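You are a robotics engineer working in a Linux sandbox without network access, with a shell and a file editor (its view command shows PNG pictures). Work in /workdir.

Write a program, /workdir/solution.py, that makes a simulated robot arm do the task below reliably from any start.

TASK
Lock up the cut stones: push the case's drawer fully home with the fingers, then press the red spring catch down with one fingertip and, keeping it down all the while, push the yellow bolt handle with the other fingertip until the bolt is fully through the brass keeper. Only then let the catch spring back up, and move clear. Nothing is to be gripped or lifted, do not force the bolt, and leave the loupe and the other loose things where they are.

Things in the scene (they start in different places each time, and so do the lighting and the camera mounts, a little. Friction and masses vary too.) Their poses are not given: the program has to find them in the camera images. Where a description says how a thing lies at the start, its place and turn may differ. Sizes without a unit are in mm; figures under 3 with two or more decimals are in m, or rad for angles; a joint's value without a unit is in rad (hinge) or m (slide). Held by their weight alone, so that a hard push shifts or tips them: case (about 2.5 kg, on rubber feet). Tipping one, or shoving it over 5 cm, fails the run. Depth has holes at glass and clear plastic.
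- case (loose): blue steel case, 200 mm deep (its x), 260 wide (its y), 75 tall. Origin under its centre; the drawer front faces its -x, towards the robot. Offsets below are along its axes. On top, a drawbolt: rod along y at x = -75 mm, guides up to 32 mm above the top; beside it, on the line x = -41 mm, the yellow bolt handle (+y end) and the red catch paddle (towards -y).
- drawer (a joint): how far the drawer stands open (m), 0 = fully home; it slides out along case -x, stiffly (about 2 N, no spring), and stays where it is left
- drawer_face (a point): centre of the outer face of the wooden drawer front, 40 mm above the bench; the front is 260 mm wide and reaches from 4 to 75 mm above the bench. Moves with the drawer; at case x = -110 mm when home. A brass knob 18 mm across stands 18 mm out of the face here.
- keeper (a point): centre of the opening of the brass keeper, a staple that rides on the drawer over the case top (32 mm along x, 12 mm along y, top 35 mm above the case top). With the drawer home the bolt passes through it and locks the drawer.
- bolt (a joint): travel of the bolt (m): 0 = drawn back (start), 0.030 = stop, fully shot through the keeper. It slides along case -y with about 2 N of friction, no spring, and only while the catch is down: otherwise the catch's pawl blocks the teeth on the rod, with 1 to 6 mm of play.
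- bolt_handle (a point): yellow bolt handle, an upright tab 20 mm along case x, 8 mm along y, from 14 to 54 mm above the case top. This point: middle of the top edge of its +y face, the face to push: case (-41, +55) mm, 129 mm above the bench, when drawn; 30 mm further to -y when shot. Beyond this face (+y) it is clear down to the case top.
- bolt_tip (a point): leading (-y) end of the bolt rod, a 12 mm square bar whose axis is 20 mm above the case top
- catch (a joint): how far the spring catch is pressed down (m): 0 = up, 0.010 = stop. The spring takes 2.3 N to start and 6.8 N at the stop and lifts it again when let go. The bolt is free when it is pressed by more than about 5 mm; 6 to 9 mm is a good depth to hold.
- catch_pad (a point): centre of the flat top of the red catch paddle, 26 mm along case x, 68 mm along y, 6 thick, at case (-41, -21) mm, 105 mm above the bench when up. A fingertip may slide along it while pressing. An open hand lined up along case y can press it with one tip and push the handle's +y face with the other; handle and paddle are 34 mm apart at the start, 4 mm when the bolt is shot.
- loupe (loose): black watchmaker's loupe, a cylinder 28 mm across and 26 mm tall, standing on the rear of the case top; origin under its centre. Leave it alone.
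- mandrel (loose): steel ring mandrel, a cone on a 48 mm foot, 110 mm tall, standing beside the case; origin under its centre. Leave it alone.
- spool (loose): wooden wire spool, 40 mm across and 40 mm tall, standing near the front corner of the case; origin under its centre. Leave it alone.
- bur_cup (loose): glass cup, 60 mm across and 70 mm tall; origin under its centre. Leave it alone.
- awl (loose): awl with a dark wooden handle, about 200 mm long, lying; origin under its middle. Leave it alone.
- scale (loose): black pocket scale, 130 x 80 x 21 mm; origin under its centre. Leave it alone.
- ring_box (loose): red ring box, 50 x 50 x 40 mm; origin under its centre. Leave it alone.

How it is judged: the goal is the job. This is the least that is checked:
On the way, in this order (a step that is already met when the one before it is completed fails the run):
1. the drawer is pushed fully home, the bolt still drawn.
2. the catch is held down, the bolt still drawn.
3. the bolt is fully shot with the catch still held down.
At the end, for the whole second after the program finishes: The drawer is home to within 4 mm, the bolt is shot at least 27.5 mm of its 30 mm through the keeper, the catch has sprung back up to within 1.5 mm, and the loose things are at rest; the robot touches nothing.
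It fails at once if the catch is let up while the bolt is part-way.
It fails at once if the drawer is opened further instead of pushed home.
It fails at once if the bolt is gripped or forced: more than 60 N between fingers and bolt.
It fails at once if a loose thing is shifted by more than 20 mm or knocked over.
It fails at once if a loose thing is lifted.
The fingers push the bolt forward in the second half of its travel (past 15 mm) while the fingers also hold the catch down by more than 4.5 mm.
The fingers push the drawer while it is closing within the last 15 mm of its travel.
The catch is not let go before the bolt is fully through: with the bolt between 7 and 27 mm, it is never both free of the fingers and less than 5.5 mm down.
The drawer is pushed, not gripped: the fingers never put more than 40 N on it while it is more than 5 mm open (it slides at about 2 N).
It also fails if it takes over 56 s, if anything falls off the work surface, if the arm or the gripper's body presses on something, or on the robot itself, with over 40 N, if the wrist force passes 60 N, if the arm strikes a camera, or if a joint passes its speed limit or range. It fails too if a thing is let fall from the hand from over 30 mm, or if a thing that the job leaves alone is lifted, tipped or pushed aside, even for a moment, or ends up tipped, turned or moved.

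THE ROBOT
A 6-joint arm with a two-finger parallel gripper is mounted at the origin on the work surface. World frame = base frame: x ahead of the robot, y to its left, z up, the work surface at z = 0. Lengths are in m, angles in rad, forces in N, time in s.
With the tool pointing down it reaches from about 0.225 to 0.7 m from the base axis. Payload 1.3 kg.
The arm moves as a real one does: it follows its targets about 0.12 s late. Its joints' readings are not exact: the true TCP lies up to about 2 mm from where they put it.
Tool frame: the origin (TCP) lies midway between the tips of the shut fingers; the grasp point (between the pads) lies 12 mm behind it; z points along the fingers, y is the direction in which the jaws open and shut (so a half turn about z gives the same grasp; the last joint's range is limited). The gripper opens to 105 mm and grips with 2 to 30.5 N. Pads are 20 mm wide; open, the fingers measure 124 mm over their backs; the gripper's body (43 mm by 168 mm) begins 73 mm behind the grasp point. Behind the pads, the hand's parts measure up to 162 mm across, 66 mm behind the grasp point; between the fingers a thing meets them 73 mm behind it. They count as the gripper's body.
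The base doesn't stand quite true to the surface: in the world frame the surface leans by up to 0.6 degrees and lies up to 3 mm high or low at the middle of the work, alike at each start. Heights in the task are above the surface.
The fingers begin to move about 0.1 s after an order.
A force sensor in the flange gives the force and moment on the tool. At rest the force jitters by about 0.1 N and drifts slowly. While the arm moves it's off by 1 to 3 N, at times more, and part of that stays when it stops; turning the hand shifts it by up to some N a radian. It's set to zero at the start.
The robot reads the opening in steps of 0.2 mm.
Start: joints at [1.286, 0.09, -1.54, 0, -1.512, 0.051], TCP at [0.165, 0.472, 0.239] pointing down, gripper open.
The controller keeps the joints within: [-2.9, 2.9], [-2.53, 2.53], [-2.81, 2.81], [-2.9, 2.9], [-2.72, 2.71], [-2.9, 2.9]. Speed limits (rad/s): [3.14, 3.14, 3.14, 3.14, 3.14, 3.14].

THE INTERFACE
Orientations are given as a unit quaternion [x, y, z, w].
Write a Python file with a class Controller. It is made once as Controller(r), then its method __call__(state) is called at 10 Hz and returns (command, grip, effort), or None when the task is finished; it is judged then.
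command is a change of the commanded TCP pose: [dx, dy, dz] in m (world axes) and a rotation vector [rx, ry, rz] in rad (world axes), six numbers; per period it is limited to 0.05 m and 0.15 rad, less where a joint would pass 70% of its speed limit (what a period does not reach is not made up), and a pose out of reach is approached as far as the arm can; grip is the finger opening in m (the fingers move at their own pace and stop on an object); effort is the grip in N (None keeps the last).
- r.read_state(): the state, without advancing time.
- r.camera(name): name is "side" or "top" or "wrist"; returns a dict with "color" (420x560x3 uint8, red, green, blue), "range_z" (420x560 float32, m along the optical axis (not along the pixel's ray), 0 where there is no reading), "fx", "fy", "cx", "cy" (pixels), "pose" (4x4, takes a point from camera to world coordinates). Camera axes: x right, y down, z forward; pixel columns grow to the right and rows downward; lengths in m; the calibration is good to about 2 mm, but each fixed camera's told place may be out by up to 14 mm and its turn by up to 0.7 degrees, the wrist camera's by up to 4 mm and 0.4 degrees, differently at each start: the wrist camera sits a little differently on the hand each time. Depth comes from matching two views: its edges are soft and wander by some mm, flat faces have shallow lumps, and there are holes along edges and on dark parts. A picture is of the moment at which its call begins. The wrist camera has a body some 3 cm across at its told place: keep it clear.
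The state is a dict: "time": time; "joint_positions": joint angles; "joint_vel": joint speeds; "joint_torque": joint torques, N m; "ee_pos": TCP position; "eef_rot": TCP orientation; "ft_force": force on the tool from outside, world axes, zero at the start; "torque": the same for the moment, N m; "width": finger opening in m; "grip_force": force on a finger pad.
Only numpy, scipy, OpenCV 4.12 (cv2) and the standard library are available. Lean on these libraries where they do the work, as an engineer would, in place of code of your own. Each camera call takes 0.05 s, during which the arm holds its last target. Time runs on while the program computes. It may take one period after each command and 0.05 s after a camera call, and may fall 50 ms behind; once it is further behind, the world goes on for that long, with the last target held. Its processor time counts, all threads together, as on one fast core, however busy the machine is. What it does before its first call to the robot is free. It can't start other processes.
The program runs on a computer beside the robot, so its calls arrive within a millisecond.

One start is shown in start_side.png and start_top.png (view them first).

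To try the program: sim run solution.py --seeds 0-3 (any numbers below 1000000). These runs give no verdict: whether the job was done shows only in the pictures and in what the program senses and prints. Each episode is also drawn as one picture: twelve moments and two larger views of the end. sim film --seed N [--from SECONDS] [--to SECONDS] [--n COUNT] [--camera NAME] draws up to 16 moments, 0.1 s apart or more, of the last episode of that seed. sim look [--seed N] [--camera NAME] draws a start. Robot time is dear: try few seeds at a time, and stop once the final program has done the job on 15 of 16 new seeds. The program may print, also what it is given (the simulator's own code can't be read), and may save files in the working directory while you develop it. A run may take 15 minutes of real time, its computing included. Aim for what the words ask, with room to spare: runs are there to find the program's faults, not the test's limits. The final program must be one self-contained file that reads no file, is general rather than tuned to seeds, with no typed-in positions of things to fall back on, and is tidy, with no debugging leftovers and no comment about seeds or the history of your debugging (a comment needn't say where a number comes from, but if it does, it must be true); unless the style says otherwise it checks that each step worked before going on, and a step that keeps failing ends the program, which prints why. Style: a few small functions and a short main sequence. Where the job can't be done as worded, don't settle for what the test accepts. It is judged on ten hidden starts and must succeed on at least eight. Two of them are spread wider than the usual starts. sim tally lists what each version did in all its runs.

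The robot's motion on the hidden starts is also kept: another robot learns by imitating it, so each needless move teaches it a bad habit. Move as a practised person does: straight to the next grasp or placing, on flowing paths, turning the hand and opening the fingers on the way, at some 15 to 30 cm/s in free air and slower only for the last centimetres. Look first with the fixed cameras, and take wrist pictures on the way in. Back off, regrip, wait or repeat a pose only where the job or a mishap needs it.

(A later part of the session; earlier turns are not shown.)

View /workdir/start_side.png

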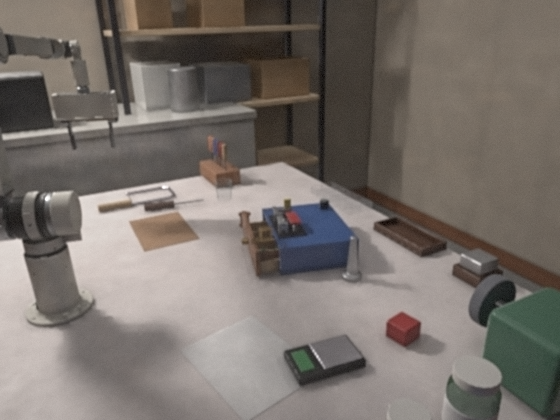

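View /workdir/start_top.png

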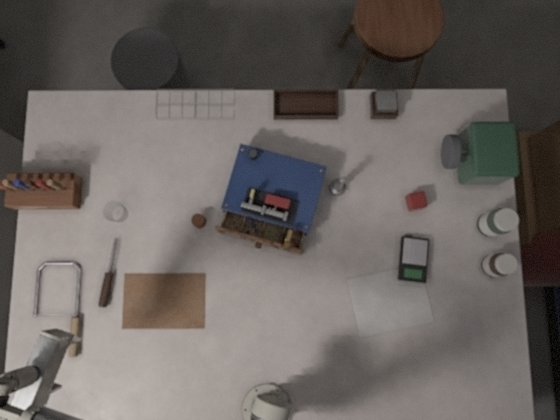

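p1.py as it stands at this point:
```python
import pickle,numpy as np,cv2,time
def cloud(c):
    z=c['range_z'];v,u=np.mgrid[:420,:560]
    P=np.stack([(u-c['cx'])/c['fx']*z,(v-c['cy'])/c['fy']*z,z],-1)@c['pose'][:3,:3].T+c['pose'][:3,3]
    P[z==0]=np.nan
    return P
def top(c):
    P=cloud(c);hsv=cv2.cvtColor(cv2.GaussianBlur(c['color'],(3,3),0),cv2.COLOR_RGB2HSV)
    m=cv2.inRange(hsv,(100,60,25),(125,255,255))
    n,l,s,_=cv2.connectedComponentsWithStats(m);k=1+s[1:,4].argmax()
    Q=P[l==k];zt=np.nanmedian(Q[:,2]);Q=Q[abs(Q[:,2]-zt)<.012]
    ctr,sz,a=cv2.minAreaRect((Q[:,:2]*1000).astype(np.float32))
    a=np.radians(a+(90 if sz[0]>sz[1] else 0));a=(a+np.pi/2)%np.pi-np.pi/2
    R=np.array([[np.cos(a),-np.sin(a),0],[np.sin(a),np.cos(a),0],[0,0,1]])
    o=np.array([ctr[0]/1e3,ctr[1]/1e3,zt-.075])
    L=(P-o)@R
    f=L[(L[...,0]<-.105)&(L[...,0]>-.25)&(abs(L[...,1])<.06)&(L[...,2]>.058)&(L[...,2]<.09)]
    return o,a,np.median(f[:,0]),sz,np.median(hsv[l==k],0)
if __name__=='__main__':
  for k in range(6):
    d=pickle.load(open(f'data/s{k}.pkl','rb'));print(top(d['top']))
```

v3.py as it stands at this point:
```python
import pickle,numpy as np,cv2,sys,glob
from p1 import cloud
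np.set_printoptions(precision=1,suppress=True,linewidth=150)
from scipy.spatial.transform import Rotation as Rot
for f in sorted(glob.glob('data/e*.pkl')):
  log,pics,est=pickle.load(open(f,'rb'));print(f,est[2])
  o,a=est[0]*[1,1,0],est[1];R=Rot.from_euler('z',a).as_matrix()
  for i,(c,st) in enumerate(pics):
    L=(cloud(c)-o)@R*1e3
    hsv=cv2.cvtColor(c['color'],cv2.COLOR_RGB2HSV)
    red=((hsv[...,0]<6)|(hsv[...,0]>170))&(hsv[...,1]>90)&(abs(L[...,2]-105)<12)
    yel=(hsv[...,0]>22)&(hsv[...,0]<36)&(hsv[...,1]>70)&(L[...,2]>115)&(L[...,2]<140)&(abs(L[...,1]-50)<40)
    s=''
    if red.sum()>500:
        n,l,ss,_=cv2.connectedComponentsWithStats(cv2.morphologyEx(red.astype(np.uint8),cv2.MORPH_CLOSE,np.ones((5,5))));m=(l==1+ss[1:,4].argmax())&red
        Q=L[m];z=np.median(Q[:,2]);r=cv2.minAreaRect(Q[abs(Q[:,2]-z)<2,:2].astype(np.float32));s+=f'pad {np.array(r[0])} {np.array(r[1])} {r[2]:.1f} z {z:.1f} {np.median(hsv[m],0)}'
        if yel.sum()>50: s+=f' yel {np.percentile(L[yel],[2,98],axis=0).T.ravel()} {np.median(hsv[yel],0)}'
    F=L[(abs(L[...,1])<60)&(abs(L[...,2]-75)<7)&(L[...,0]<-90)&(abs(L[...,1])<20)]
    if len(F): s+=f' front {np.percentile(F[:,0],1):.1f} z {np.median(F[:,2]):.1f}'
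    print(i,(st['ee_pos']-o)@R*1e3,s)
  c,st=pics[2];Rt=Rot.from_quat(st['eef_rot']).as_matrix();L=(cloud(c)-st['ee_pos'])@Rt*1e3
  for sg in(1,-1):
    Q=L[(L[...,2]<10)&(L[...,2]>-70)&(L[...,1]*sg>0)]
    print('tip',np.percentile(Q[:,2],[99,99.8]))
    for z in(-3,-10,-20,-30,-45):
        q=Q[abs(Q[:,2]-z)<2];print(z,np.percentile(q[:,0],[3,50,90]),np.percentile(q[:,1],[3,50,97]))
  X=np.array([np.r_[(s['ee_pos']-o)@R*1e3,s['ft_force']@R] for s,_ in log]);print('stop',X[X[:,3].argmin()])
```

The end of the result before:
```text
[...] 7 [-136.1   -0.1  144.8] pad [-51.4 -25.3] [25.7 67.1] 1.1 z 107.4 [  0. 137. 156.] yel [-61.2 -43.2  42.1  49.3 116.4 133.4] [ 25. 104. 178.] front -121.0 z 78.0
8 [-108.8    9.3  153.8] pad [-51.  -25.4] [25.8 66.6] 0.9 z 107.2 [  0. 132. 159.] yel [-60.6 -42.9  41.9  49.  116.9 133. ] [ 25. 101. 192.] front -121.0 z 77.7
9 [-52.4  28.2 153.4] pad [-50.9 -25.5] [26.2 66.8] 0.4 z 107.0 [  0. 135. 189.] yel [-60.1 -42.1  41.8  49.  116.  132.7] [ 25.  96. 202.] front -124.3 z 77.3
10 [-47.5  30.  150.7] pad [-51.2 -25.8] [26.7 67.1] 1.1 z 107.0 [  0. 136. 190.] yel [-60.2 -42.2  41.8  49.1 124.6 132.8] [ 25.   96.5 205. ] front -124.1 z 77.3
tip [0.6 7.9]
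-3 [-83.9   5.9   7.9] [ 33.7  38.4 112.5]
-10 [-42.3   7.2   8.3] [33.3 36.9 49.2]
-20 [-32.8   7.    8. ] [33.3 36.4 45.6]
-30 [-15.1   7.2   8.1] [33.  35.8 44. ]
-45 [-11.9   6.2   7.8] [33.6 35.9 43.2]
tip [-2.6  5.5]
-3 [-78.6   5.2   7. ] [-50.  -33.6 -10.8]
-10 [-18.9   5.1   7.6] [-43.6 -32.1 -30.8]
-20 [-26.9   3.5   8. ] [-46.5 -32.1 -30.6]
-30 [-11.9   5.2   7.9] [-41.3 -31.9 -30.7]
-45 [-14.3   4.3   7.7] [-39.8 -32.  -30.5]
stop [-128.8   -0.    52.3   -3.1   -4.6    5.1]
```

```bash
cd /workdir; cat > v4.py <<'E'
import pickle,numpy as np,cv2,sys,glob
from p1 import cloud
np.set_printoptions(precision=1,suppress=True,linewidth=150)
from scipy.spatial.transform import Rotation as Rot
import matplotlib; matplotlib.use('Agg'); import matplotlib.pyplot as plt
fig,ax=plt.subplots(2,3,figsize=(15,10))
for k,f in enumerate(sorted(glob.glob('data/e*.pkl'))):
  log,pics,est=pickle.load(open(f,'rb'))
  c,st=pics[2];Rt=Rot.from_quat(st['eef_rot']).as_matrix();L=(cloud(c)-st['ee_pos'])@Rt*1e3
  Q=L[(L[...,2]<10)&(L[...,2]>-100)&(L[...,0]>-30)]
  q=Q[Q[:,1]<0];ax[0,k].scatter(q[:,0],-q[:,2],s=1,c=q[:,1]);ax[1,k].scatter(Q[:,1],-Q[:,2],s=1,c=Q[:,0]);ax[0,k].grid();ax[1,k].grid()
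plt.savefig('pics/F.png')
E
python3 v4.py; for s in $(seq 100 123); do sim look --seed $s --camera top >/dev/null; done; ls pics
```

```text
A.png
D.png
S.png
T.png
W.png
film_9_0.png
film_9_1.png
film_9_2.png
look_1.png
look_10.png
look_11.png
look_12.png
look_13.png
look_14.png
look_15.png
look_16.png
look_17.png
look_18.png
look_19.png
look_2.png
look_20.png
look_21.png
look_22.png
look_23.png
look_24.png
look_3.png
look_4.png
look_5.png
look_6.png
look_7.png
look_8.png
look_9.png
Traceback (most recent call last):
  File "/workdir/v4.py", line 5, in <module>
    import matplotlib; matplotlib.use('Agg'); import matplotlib.pyplot as plt
    ^^^^^^^^^^^^^^^^^
ModuleNotFoundError: No module named 'matplotlib'
```

```bash
cd /workdir; cat > v4.py <<'E'
import pickle,numpy as np,cv2,sys,glob
from p1 import cloud
from scipy.spatial.transform import Rotation as Rot
out=[]
for k,f in enumerate(sorted(glob.glob('data/e*.pkl'))):
  log,pics,est=pickle.load(open(f,'rb'))
  c,st=pics[2];Rt=Rot.from_quat(st['eef_rot']).as_matrix();L=(cloud(c)-st['ee_pos'])@Rt*1e3
  Q=L[(L[...,2]<10)&(L[...,2]>-100)&(L[...,0]>-30)]
  for q,ax in((Q[Q[:,1]<0],0),(Q,1)):
    im=np.full((600,600,3),255,np.uint8)
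    for g in range(0,600,50): im[g]=im[:,g]=200
    im[550]=im[:,300]=(0,0,255)
    for p in q: cv2.circle(im,(int(300+5*p[ax]),int(550+5*p[2])),0,(0,0,0))
    out.append(im)
cv2.imwrite('pics/F.png',np.vstack([np.hstack(out[::2]),np.hstack(out[1::2])]))
T=[]
for i in range(1,25):
    im=cv2.imread(f'pics/look_{i}.png');hsv=cv2.cvtColor(cv2.GaussianBlur(im,(3,3),0),cv2.COLOR_BGR2HSV)
    m=cv2.inRange(hsv,(100,55,25),(125,255,255));n,l,s,_=cv2.connectedComponentsWithStats(m);k=1+s[1:,4].argmax()
    print(im.shape,s[k],np.sort(s[1:,4])[-2:],np.percentile(hsv[l==k],[5,50,95],axis=0).T.ravel())
    T.append(im[70:320,140:420])
cv2.imwrite('pics/T.png',np.vstack([np.hstack(T[i:i+6]) for i in range(0,24,6)]))
E
python3 v4.py
```

View /workdir/pics/F.png

View /workdir/pics/T.png

```text
(420, 560, 3) [ 204  137   99   88 3725] [  24 3725] [111. 112. 113.  61.  79.  84.  75.  93.  97.]
(420, 560, 3) [ 273  140   93   74 4285] [  16 4285] [111. 111. 113.  68. 104. 108.  54.  80.  84.]
(420, 560, 3) [ 223  130   88   67 3812] [  87 3812] [111. 111. 113.  64.  93.  98.  71.  89.  94.]
(420, 560, 3) [ 248  124  102   92 4133] [ 314 4133] [110. 111. 112.  66.  96. 100.  77.  94.  98.]
(420, 560, 3) [ 240  163  105   98 4330] [  13 4330] [111. 111. 113.  67.  96. 101.  56.  79.  84.]
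(420, 560, 3) [ 212  171   91   70 4272] [  14 4272] [110.   111.   112.    67.    99.   105.    63.55  80.    86.  ]
(420, 560, 3) [ 224  166   88   66 4050] [  13 4050] [110.   110.   112.    61.45  87.    95.    68.    86.    92.  ]
(420, 560, 3) [ 248  147   95   81 4040] [  30 4040] [110. 111. 112.  65.  93. 100.  55.  84.  87.]
(420, 560, 3) [ 203  161  104   92 4410] [  14 4410] [110.   111.   112.    67.   102.   110.    64.45  86.    90.  ]
(420, 560, 3) [ 215  115  103   94 4105] [ 146 4105] [111. 111. 114.  68. 105. 112.  58.  80.  87.]
(420, 560, 3) [ 187  156  100   85 4303] [ 103 4303] [110. 110. 112.  66. 103. 113.  65.  89.  96.]
(420, 560, 3) [ 238  166   99   86 4112] [ 275 4112] [110. 110. 111.  67.  96. 100.  61.  85.  89.]
(420, 560, 3) [ 207  126   90   67 4059] [  46 4059] [110.  111.  113.   66.9 104.  110.   64.   92.   96. ]
(420, 560, 3) [ 224  166   97   81 4012] [  20 4012] [110. 111. 112.  64.  93.  98.  76.  95. 103.]
(420, 560, 3) [ 288  180   98   77 4579] [  58 4579] [109. 110. 111.  67. 103. 108.  62.  84.  87.]
(420, 560, 3) [ 217  144  101   87 4158] [   6 4158] [110. 110. 111.  68. 102. 108.  59.  76.  80.]
(420, 560, 3) [ 217  158   91   69 4068] [  50 4068] [111.   112.   114.    61.    79.    88.    76.35  89.    96.  ]
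(420, 560, 3) [ 262  168   90   70 4228] [  40 4228] [111. 111. 113.  66. 101. 109.  61.  83.  86.]
(420, 560, 3) [ 165  175   90   71 4103] [  13 4103] [110. 111. 112.  65.  89.  95.  69.  91.  95.]
(420, 560, 3) [ 200  125  102   88 4344] [  36 4344] [110. 110. 112.  67. 109. 118.  56.  80.  85.]
(420, 560, 3) [ 278  159   97   85 4215] [ 159 4215] [110.  110.  112.3  68.  105.  112.   55.   77.   80. ]
(420, 560, 3) [ 224  167   99   86 4063] [  41 4063] [109. 110. 112.  64.  88.  95.  71.  94.  99.]
(420, 560, 3) [ 251  154   98   90 3899] [  19 3899] [111. 112. 113.  61.  84.  92.  72.  87.  95.]
(420, 560, 3) [ 276  142  102   92 3925] [  20 3925] [110. 111. 113.  67.  98. 106.  59.  78.  80.]
```

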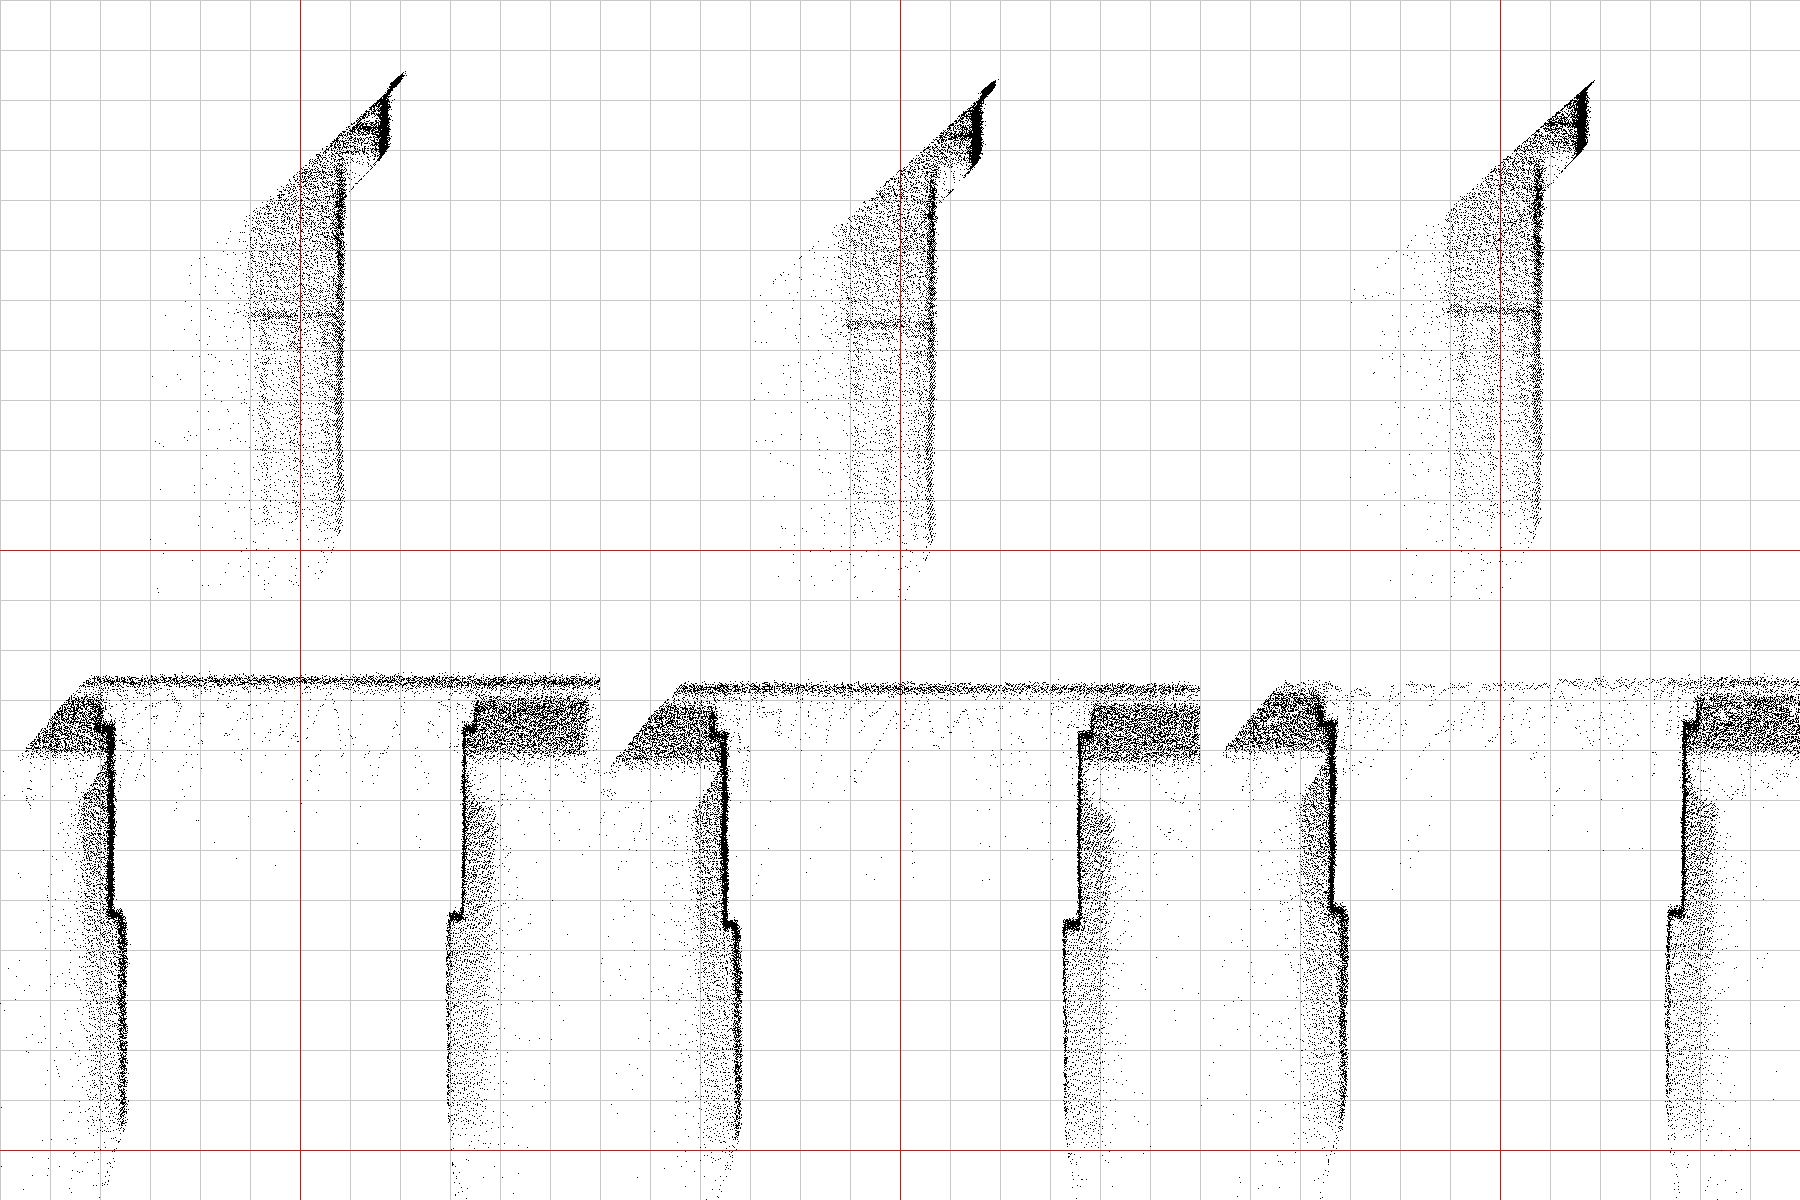

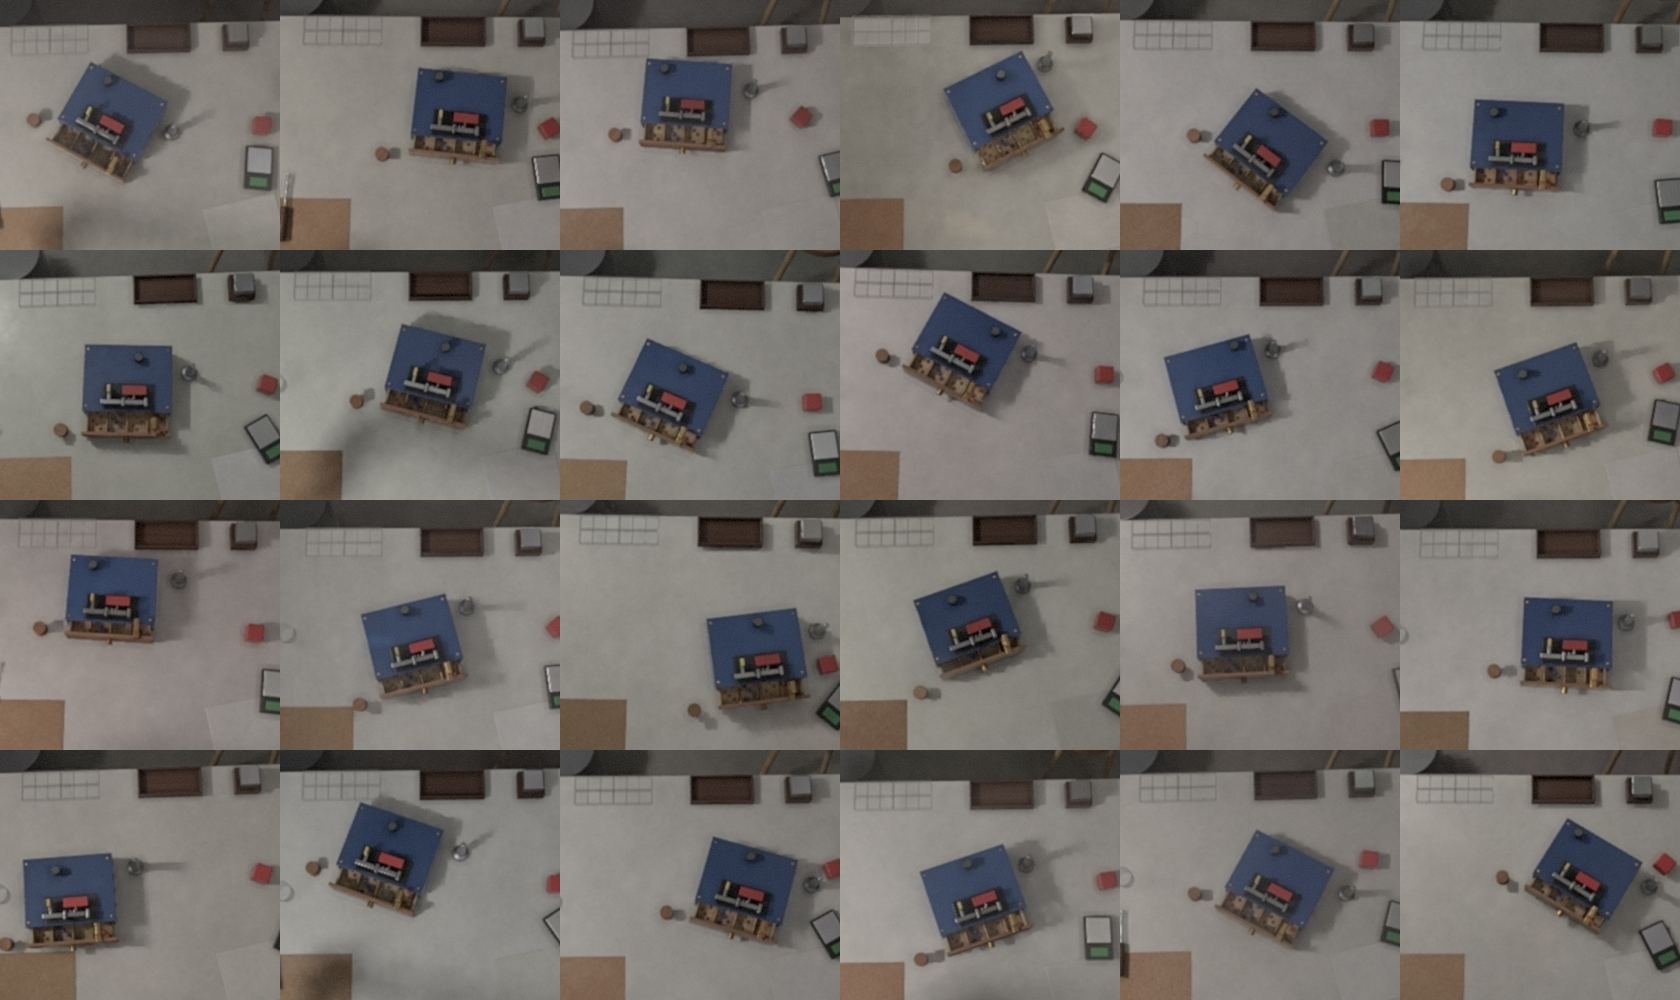

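```bash
cd /workdir; cat > solution.py <<'E'
"""Lock the case: push the drawer home, hold the catch down, shoot the bolt, let go.

The hand points down with its jaws along the case's y axis and keeps one opening throughout.
Positions are in metres in the case's frame unless they are called world positions.
"""
import cv2
import numpy as np
from scipy.interpolate import BSpline
from scipy.spatial.transform import Rotation

# The case
CASE_SIZE = np.array([0.200, 0.260])
CASE_TOP = 0.075
CASE_EDGE = -0.100
FACE_HOME = -0.110
PADDLE = np.array([-0.041, -0.021, 0.105])
HANDLE_FACE = 0.055
HANDLE_THICKNESS = 0.008
BOLT_TRAVEL = 0.030

# The hand and how it is used
OPENING = 0.062          # straddles the knob, and spans from the handle to the paddle
EFFORT = 20.0
FINGER_SIDE = 0.009      # from the TCP to the fingers' edge, along tool x
PUSH_HEIGHT = 0.052
HANDLE_GAP = 0.007       # room between finger and handle on the way down
PRESS_DEPTH = 0.0078
STOP_FORCE = 3.0         # rise over the sliding force that marks a hard stop
JAM_FORCE = 14.0
TRIES = 3

# Motion
PERIOD = 0.1
ACCEL = 0.6
FREE_SPEED = 0.28
CREEP_SPEED = 0.010
X, Y, Z = np.eye(3)

# Colours: hue range (OpenCV's 0-179, may wrap) and least saturation
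BLUE, RED, YELLOW = (100, 125, 55), (168, 7, 70), (18, 38, 50)


class Failure(Exception):
    """A step could not be done; the message says why."""


class Frame:
    """An upright frame: a world position and a turn about z."""

    def __init__(self, origin, yaw):
        self.origin = np.array(origin, float)
        self.yaw = yaw
        self.axes = Rotation.from_euler("z", yaw).as_matrix()

    def world(self, points):
        return np.asarray(points) @ self.axes.T + self.origin

    def local(self, points):
        return (points - self.origin) @ self.axes

    def shift(self, offset):
        self.origin = self.world(offset)


# ---------------------------------------------------------------- seeing

def cloud(shot):
    """World point (NaN where there is no depth) and HSV colour of every pixel."""
    depth = np.where(shot["range_z"] > 0, shot["range_z"], np.nan)
    rows, cols = np.indices(depth.shape)
    rays = np.dstack([(cols - shot["cx"]) / shot["fx"], (rows - shot["cy"]) / shot["fy"],
                      np.ones(depth.shape)])
    points = (rays * depth[..., None]) @ shot["pose"][:3, :3].T + shot["pose"][:3, 3]
    return points, cv2.cvtColor(cv2.GaussianBlur(shot["color"], (3, 3), 0), cv2.COLOR_RGB2HSV)


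def coloured(hsv, colour):
    low, high, saturation = colour
    hue_fits = (hsv[..., 0].astype(int) - low) % 180 <= (high - low) % 180
    return hue_fits & (hsv[..., 1] >= saturation) & (hsv[..., 2] >= 25)


def within(points, low, high):
    return np.all((points > low) & (points < high), axis=-1)


def pick(points, mask, what, least=30):
    if np.count_nonzero(mask) < least:
        raise Failure(f"cannot see the {what}")
    return points[mask]


def top_rectangle(points, mask, what, tolerance):
    """Centre, sides (short, long) and short side's heading of the largest level patch in mask."""
    joined = cv2.morphologyEx(mask.astype(np.uint8), cv2.MORPH_CLOSE, np.ones((3, 3)))
    _, labels = cv2.connectedComponents(joined)
    largest = np.bincount(pick(labels, mask, what)).argmax()
    patch = pick(points, mask & (labels == largest) & np.isfinite(points[..., 2]), what)
    height = np.median(patch[:, 2])
    level = patch[abs(patch[:, 2] - height) < tolerance, :2]
    centre, sides, angle = cv2.minAreaRect((level * 1000).astype(np.float32))
    heading = (angle + (90 if sides[0] > sides[1] else 0) + 90) % 180 - 90
    return np.append(np.array(centre) / 1000, height), np.sort(sides) / 1000, np.radians(heading)


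def find_case(shot):
    """The case's frame and the x of the drawer's face, roughly, from the overhead camera."""
    points, hsv = cloud(shot)
    centre, sides, yaw = top_rectangle(points, coloured(hsv, BLUE), "case", 0.012)
    if np.any(abs(sides - CASE_SIZE) > 0.03):
        raise Failure("the blue patch seen from above is not the size of the case")
    local = Frame(centre - CASE_TOP * Z, yaw).local(points)
    front = pick(local, within(local, (-0.25, -0.06, 0.058), (-0.103, 0.06, 0.09)), "drawer")
    return Frame(centre * (1, 1, 0), yaw), np.percentile(front[:, 0], 20)


def camera_error(points, state):
    """How far (tool x, y) the wrist camera sees the fingers from where they are."""
    tool = (points - state["ee_pos"]) @ Rotation.from_quat(state["eef_rot"]).as_matrix()
    left = pick(tool, within(tool, (-0.02, 0, -0.038), (0.02, 0.06, -0.010)), "fingers")
    right = pick(tool, within(tool, (-0.02, -0.06, -0.038), (0.02, 0, -0.010)), "fingers")
    side = np.percentile(np.append(left[:, 0], right[:, 0]), 85)
    middle = (np.percentile(left[:, 1], 5) + np.percentile(right[:, 1], 95)) / 2
    return np.array([side - FINGER_SIDE, middle, 0])


def drawer_face(points):
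    """Middle of the top edge of the drawer's face, without its y."""
    slab = pick(points, within(points, (-0.28, -0.025, 0.062), (-0.07, 0.025, 0.088)), "drawer")
    face = np.percentile(slab[:, 0], 1)
    return face, np.median(slab[slab[:, 0] < face + 0.02, 2])


def locate_front(points, hsv):
    """Offset of the case from its frame, and how far the drawer is open, seen from in front."""
    face, top = drawer_face(points)
    knob = pick(points, within(points, (face - 0.018, -0.05, top - 0.04),
                               (face - 0.006, 0.05, top - 0.02)), "knob")
    lid = pick(points, coloured(hsv, BLUE) & within(points, (face, -0.04, top - 0.006),
                                                    (0, 0.04, top + 0.006)), "case's front edge")
    offset = np.array([np.percentile(lid[:, 0], 2) - CASE_EDGE, np.median(knob[:, 1]),
                       top - CASE_TOP])
    return offset, FACE_HOME + offset[0] - face


def locate_paddle(points, hsv):
    """Offset of the red paddle from its place when up."""
    near = within(points, PADDLE - (0.04, 0.06, 0.02), PADDLE + (0.04, 0.06, 0.012))
    return top_rectangle(points, coloured(hsv, RED) & near, "catch", 0.002)[0] - PADDLE


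def bolt_travel(points, hsv):
    """How far the bolt is shot, from the handle's -y face."""
    near = within(points, (-0.056, 0.005, 0.112), (-0.026, 0.065, 0.135))
    handle = pick(points, coloured(hsv, YELLOW) & near, "bolt handle")
    return HANDLE_FACE - HANDLE_THICKNESS - np.percentile(handle[:, 1], 10)


# ---------------------------------------------------------------- moving

class Hand:
    """Keeps the commanded pose. The moves are generators that yield one command a period."""

    def __init__(self, robot):
        self.robot = robot
        self.state = robot.read_state()
        self.target = np.array(self.state["ee_pos"])
        self.velocity = np.zeros(3)
        tool_x = Rotation.from_quat(self.state["eef_rot"]).apply(X)
        self.yaw = np.arctan2(tool_x[1], tool_x[0])
        self.camera_error = None

    def look(self, case):
        """A wrist picture in the case's frame. The first one also places the camera on the hand."""
        points, hsv = cloud(self.robot.camera("wrist"))
        if self.camera_error is None:
            self.camera_error = camera_error(points, self.state)
        error = Rotation.from_quat(self.state["eef_rot"]).apply(self.camera_error)
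        return case.local(points - error), hsv

    def step(self, target, turn=0.0):
        move = target - self.target
        self.target, self.velocity, self.yaw = target, move / PERIOD, self.yaw + turn
        return np.append(move, turn * Z)

    def glide(self, case, corners, speed, end_speed=0.0):
        """Flow on along a spline that rounds the corners and ends at the last, lining up the hand."""
        hull = np.vstack([self.target, self.target + self.velocity * PERIOD, case.world(corners)])
        degree = min(3, len(hull) - 1)
        knots = np.pad(np.linspace(0, 1, len(hull) - degree + 1), degree, "edge")
        curve = BSpline(knots, hull, degree)(np.linspace(0, 1, 200))
        along = np.append(0, np.cumsum(np.linalg.norm(np.diff(curve, axis=0), axis=1)))
        done, pace, start_yaw = 0.0, np.linalg.norm(self.velocity), self.yaw
        change = ACCEL * PERIOD
        while done < along[-1]:
            braking = np.sqrt((end_speed + change / 2) ** 2 + 2 * ACCEL * (along[-1] - done))
            pace = min(pace + change, max(speed, pace - change), braking - change / 2)
            done += max(pace, CREEP_SPEED) * PERIOD
            share = min(1.0, done / along[-1] / 0.9)
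            yaw = start_yaw + (case.yaw - start_yaw) * share ** 2 * (3 - 2 * share)
            point = np.array([np.interp(done, along, axis) for axis in curve.T])
            yield self.step(point, yaw - self.yaw)

    def settle(self, tolerance=0.001):
        """Hold the target until the arm has caught up with it."""
        for _ in range(4):
            yield self.step(self.target)
            if np.linalg.norm(self.state["ee_pos"] - self.target) < tolerance:
                return

    def push(self, case, goal, direction, speed):
        """Slide straight towards a hard stop expected at goal, creeping the last bit until it is felt."""
        goal, direction = case.world(goal), case.axes @ direction
        forces = [-self.state["ft_force"] @ direction]
        while (left := (goal - self.target) @ direction) > -0.008:
            pace = np.clip((left - 0.002) * 4, CREEP_SPEED, speed)
            pace = min(pace, max(self.velocity @ direction, 0) + speed / 2)
            aside = goal - left * direction - self.target
            yield self.step(self.target + pace * PERIOD * direction + 0.6 * aside)
            forces.append(-self.state["ft_force"] @ direction)
            near = (goal - self.state["ee_pos"]) @ direction < 0.004
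            stopped = near and forces[-1] > np.median(forces[-6:]) + STOP_FORCE
            if stopped or forces[-1] > forces[0] + JAM_FORCE:
                break
        self.velocity = np.zeros(3)


# ---------------------------------------------------------------- the job

def approach(hand, case, face):
    """Fly to the drawer and correct the case's frame on the way down; gives the face's x."""
    yield from hand.glide(case, [(face - 0.035, 0.03, 0.22), (face - 0.030, 0, 0.14)],
                          FREE_SPEED, end_speed=0.15)
    offset, open_by = locate_front(*hand.look(case))
    case.shift(offset)
    return FACE_HOME - open_by


def close_drawer(hand, case, face):
    """Push the drawer home with a finger on each side of the knob; check it while rising."""
    for _ in range(TRIES):
        touch = face - FINGER_SIDE
        yield from hand.glide(case, [(touch - 0.025, 0, 0.105), (touch - 0.025, 0, PUSH_HEIGHT),
                                     (touch - 0.006, 0, PUSH_HEIGHT)], 0.18, end_speed=0.05)
        home = FACE_HOME - FINGER_SIDE
        yield from hand.push(case, (home, 0, PUSH_HEIGHT), X, 0.07)
        yield from hand.glide(case, [(home - 0.012, 0, PUSH_HEIGHT), (home - 0.012, 0, 0.085),
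                                     (home - 0.004, 0.012, 0.125)], 0.2, end_speed=0.16)
        points, hsv = hand.look(case)
        offset = locate_paddle(points, hsv)
        case.shift(offset)
        face, _ = drawer_face(points - offset)
        if face > FACE_HOME - 0.003:
            return
    raise Failure(f"the drawer stays {1000 * (FACE_HOME - face):.0f} mm open")


def hold_catch(hand, case):
    """Arc over the bolt and press the catch; gives the TCP height that holds it well down."""
    x, y = PADDLE[0], HANDLE_FACE + HANDLE_GAP - OPENING / 2
    height = PADDLE[2] - PRESS_DEPTH
    yield from hand.glide(case, [(x - 0.055, y, 0.15), (x, y, 0.15), (x, y, 0.115)],
                          0.18, end_speed=0.05)
    for _ in range(TRIES):
        yield from hand.glide(case, [(x, y, height)], 0.05)
        yield from hand.settle()
        depth = -locate_paddle(*hand.look(case))[2]
        height = case.local(hand.state["ee_pos"])[2] + depth - PRESS_DEPTH
        if depth > 0.004:
            return height
    raise Failure("the catch does not go down")


def shoot_bolt(hand, case, height):
    """Slide along the paddle, the other finger pushing the handle, until the bolt is through."""
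    for _ in range(TRIES):
        goal = (PADDLE[0], HANDLE_FACE - BOLT_TRAVEL - OPENING / 2, height)
        yield from hand.push(case, goal, -Y, 0.04)
        here = case.local(hand.state["ee_pos"])
        yield hand.step(case.world((PADDLE[0], here[1], height)))
        points, hsv = hand.look(case)
        travel = bolt_travel(points, hsv)
        if travel > BOLT_TRAVEL - 0.0015:
            return
        height = here[2] - locate_paddle(points, hsv)[2] - PRESS_DEPTH
    raise Failure(f"the bolt stops at {1000 * travel:.1f} mm; the catch is still held")


def let_go(hand, case):
    """Ease off the handle, rise clear and check that the case is locked."""
    here = case.local(hand.target)
    yield from hand.glide(case, [here + (0, 0.004, 0.002), here + (0, 0.005, 0.04),
                                 here + (-0.03, 0.005, 0.075)], 0.2)
    points, hsv = hand.look(case)
    if locate_paddle(points, hsv)[2] < -0.0015:
        raise Failure("the catch has not sprung back")
    if bolt_travel(points, hsv) < BOLT_TRAVEL - 0.0025:
        raise Failure("the bolt has slipped back")


def lock_case(hand):
    case, face = find_case(hand.robot.camera("top"))
    face = yield from approach(hand, case, face)
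    yield from close_drawer(hand, case, face)
    height = yield from hold_catch(hand, case)
    yield from shoot_bolt(hand, case, height)
    yield from let_go(hand, case)
    print("The case is locked.")


class Controller:
    def __init__(self, r):
        self.hand = Hand(r)
        self.commands = lock_case(self.hand)

    def __call__(self, state):
        self.hand.state = state
        try:
            return next(self.commands), OPENING, EFFORT
        except StopIteration:
            return None
        except Failure as failure:
            print(f"Stopped: {failure}.")
            return None
E
cat > tail.py <<'E'

import pickle, time as _t
_C=Controller; _LOG={'steps':[],'pics':[],'ev':[]}
def _wrap(n):
    f=globals()[n]
    def g(*a):
        r=f(*a)
        if n=='find_case': _LOG['case']=r[0]; print(n,r[0].origin.round(3),round(r[0].yaw,3),round(r[1],4))
        else: print(n,np.round(np.hstack([r])*1e3 if not isinstance(r,tuple) else np.hstack(r)*1e3,1))
        return r
    globals()[n]=g
for _n in('find_case','camera_error','drawer_face','locate_front','locate_paddle','bolt_travel'): _wrap(_n)
class _R:
    def __init__(s,r): s.r=r
    def read_state(s): return s.r.read_state()
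    def camera(s,n):
        c=s.r.camera(n);_LOG['pics'].append((len(_LOG['steps']),n,c));return c
class Controller(_C):
    def __init__(s,r): super().__init__(_R(r))
    def __call__(s,st):
        c=super().__call__(st);_LOG['steps'].append((st,s.hand.target.copy()))
        if c is None:
            k=_LOG.pop('case');_LOG['frame']=(k.origin,k.axes);n=f'data/r{int(k.origin[0]*1e4)}.pkl';print(n,round(st['time'],2))
            pickle.dump(_LOG,open(n,'wb'))
        return c
E
cat > v5.py <<'E'
import pickle,numpy as np,cv2,sys
np.set_printoptions(precision=1,suppress=True,linewidth=150,formatter={'float':lambda v:f'{v:6.1f}'})
L=pickle.load(open(sys.argv[1],'rb'));o,R=L['frame'];P=[p[0] for p in L['pics']];t0=float(sys.argv[2]) if len(sys.argv)>2 else 0
last=None
for i,(st,p) in enumerate(L['steps']):
    v=0 if last is None else np.linalg.norm(st['ee_pos']-last['ee_pos'])/(st['time']-last['time']);last=st
    if st['time']>=t0: print(f"{st['time']:5.2f}",(p-o)@R*1e3,(st['ee_pos']-o)@R*1e3,st['ft_force']@R,round(st['width']*1e3,1),f'v{v*1e3:.0f}','PIC' if i in P else '')
A=[c['color'] for _,n,c in L['pics']][:6];A+=[A[0]*0]*(6-len(A))
cv2.imwrite('pics/A.png',np.vstack([np.hstack(A[:3]),np.hstack(A[3:])])[...,::-1])
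E
cat solution.py tail.py > dbg.py; sim run dbg.py --seeds 0-1
```

```text
seed 0: ran (11.3 s)
  peaks (forces smoothed over 0.04 s; joint_speed as a share of its limit): {'wrist_N': 12.76, 'joint_speed': 0.23}
  printed:
    find_case [ 0.665 -0.09   0.   ] -0.335 -0.1659
    camera_error [-1.2  1.2  0. ]
    drawer_face [-174.8   76.9]
    locate_front [-9.9 -2.8  1.9 54.9]
    locate_paddle [-0.4 -0.2  0.3]
    drawer_face [-110.5   75.4]
    locate_paddle [ 0.7 -0.4 -5.3]
    bolt_travel [31.]
    locate_paddle [ 0.5 -0.2 -0. ]
    bolt_travel [29.8]
    The case is locked.
    data/r6545.pkl 9.95
seed 1: ran (11.1 s)
  peaks (forces smoothed over 0.04 s; joint_speed as a share of its limit): {'wrist_N': 12.45, 'joint_speed': 0.24}
  printed:
    find_case [0.614 0.004 0.   ] 0.241 -0.1491
    camera_error [-0.9 -2.6  0. ]
    drawer_face [-148.8   76.1]
    locate_front [  1.6 -24.4   1.1  40.4]
    locate_paddle [-0.6  0.2  0.4]
    drawer_face [-111.3   75.2]
    locate_paddle [ 0.1 -0.3 -6. ]
    bolt_travel [30.3]
    locate_paddle [ 0.1 -0.1 -0.1]
    bolt_travel [29.8]
    The case is locked.
    data/r6211.pkl 9.75
seed 0 drawn, picture: /workdir/pics/film_11_0.png
seed 1 drawn, picture: /workdir/pics/film_11_1.png
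2 run
```

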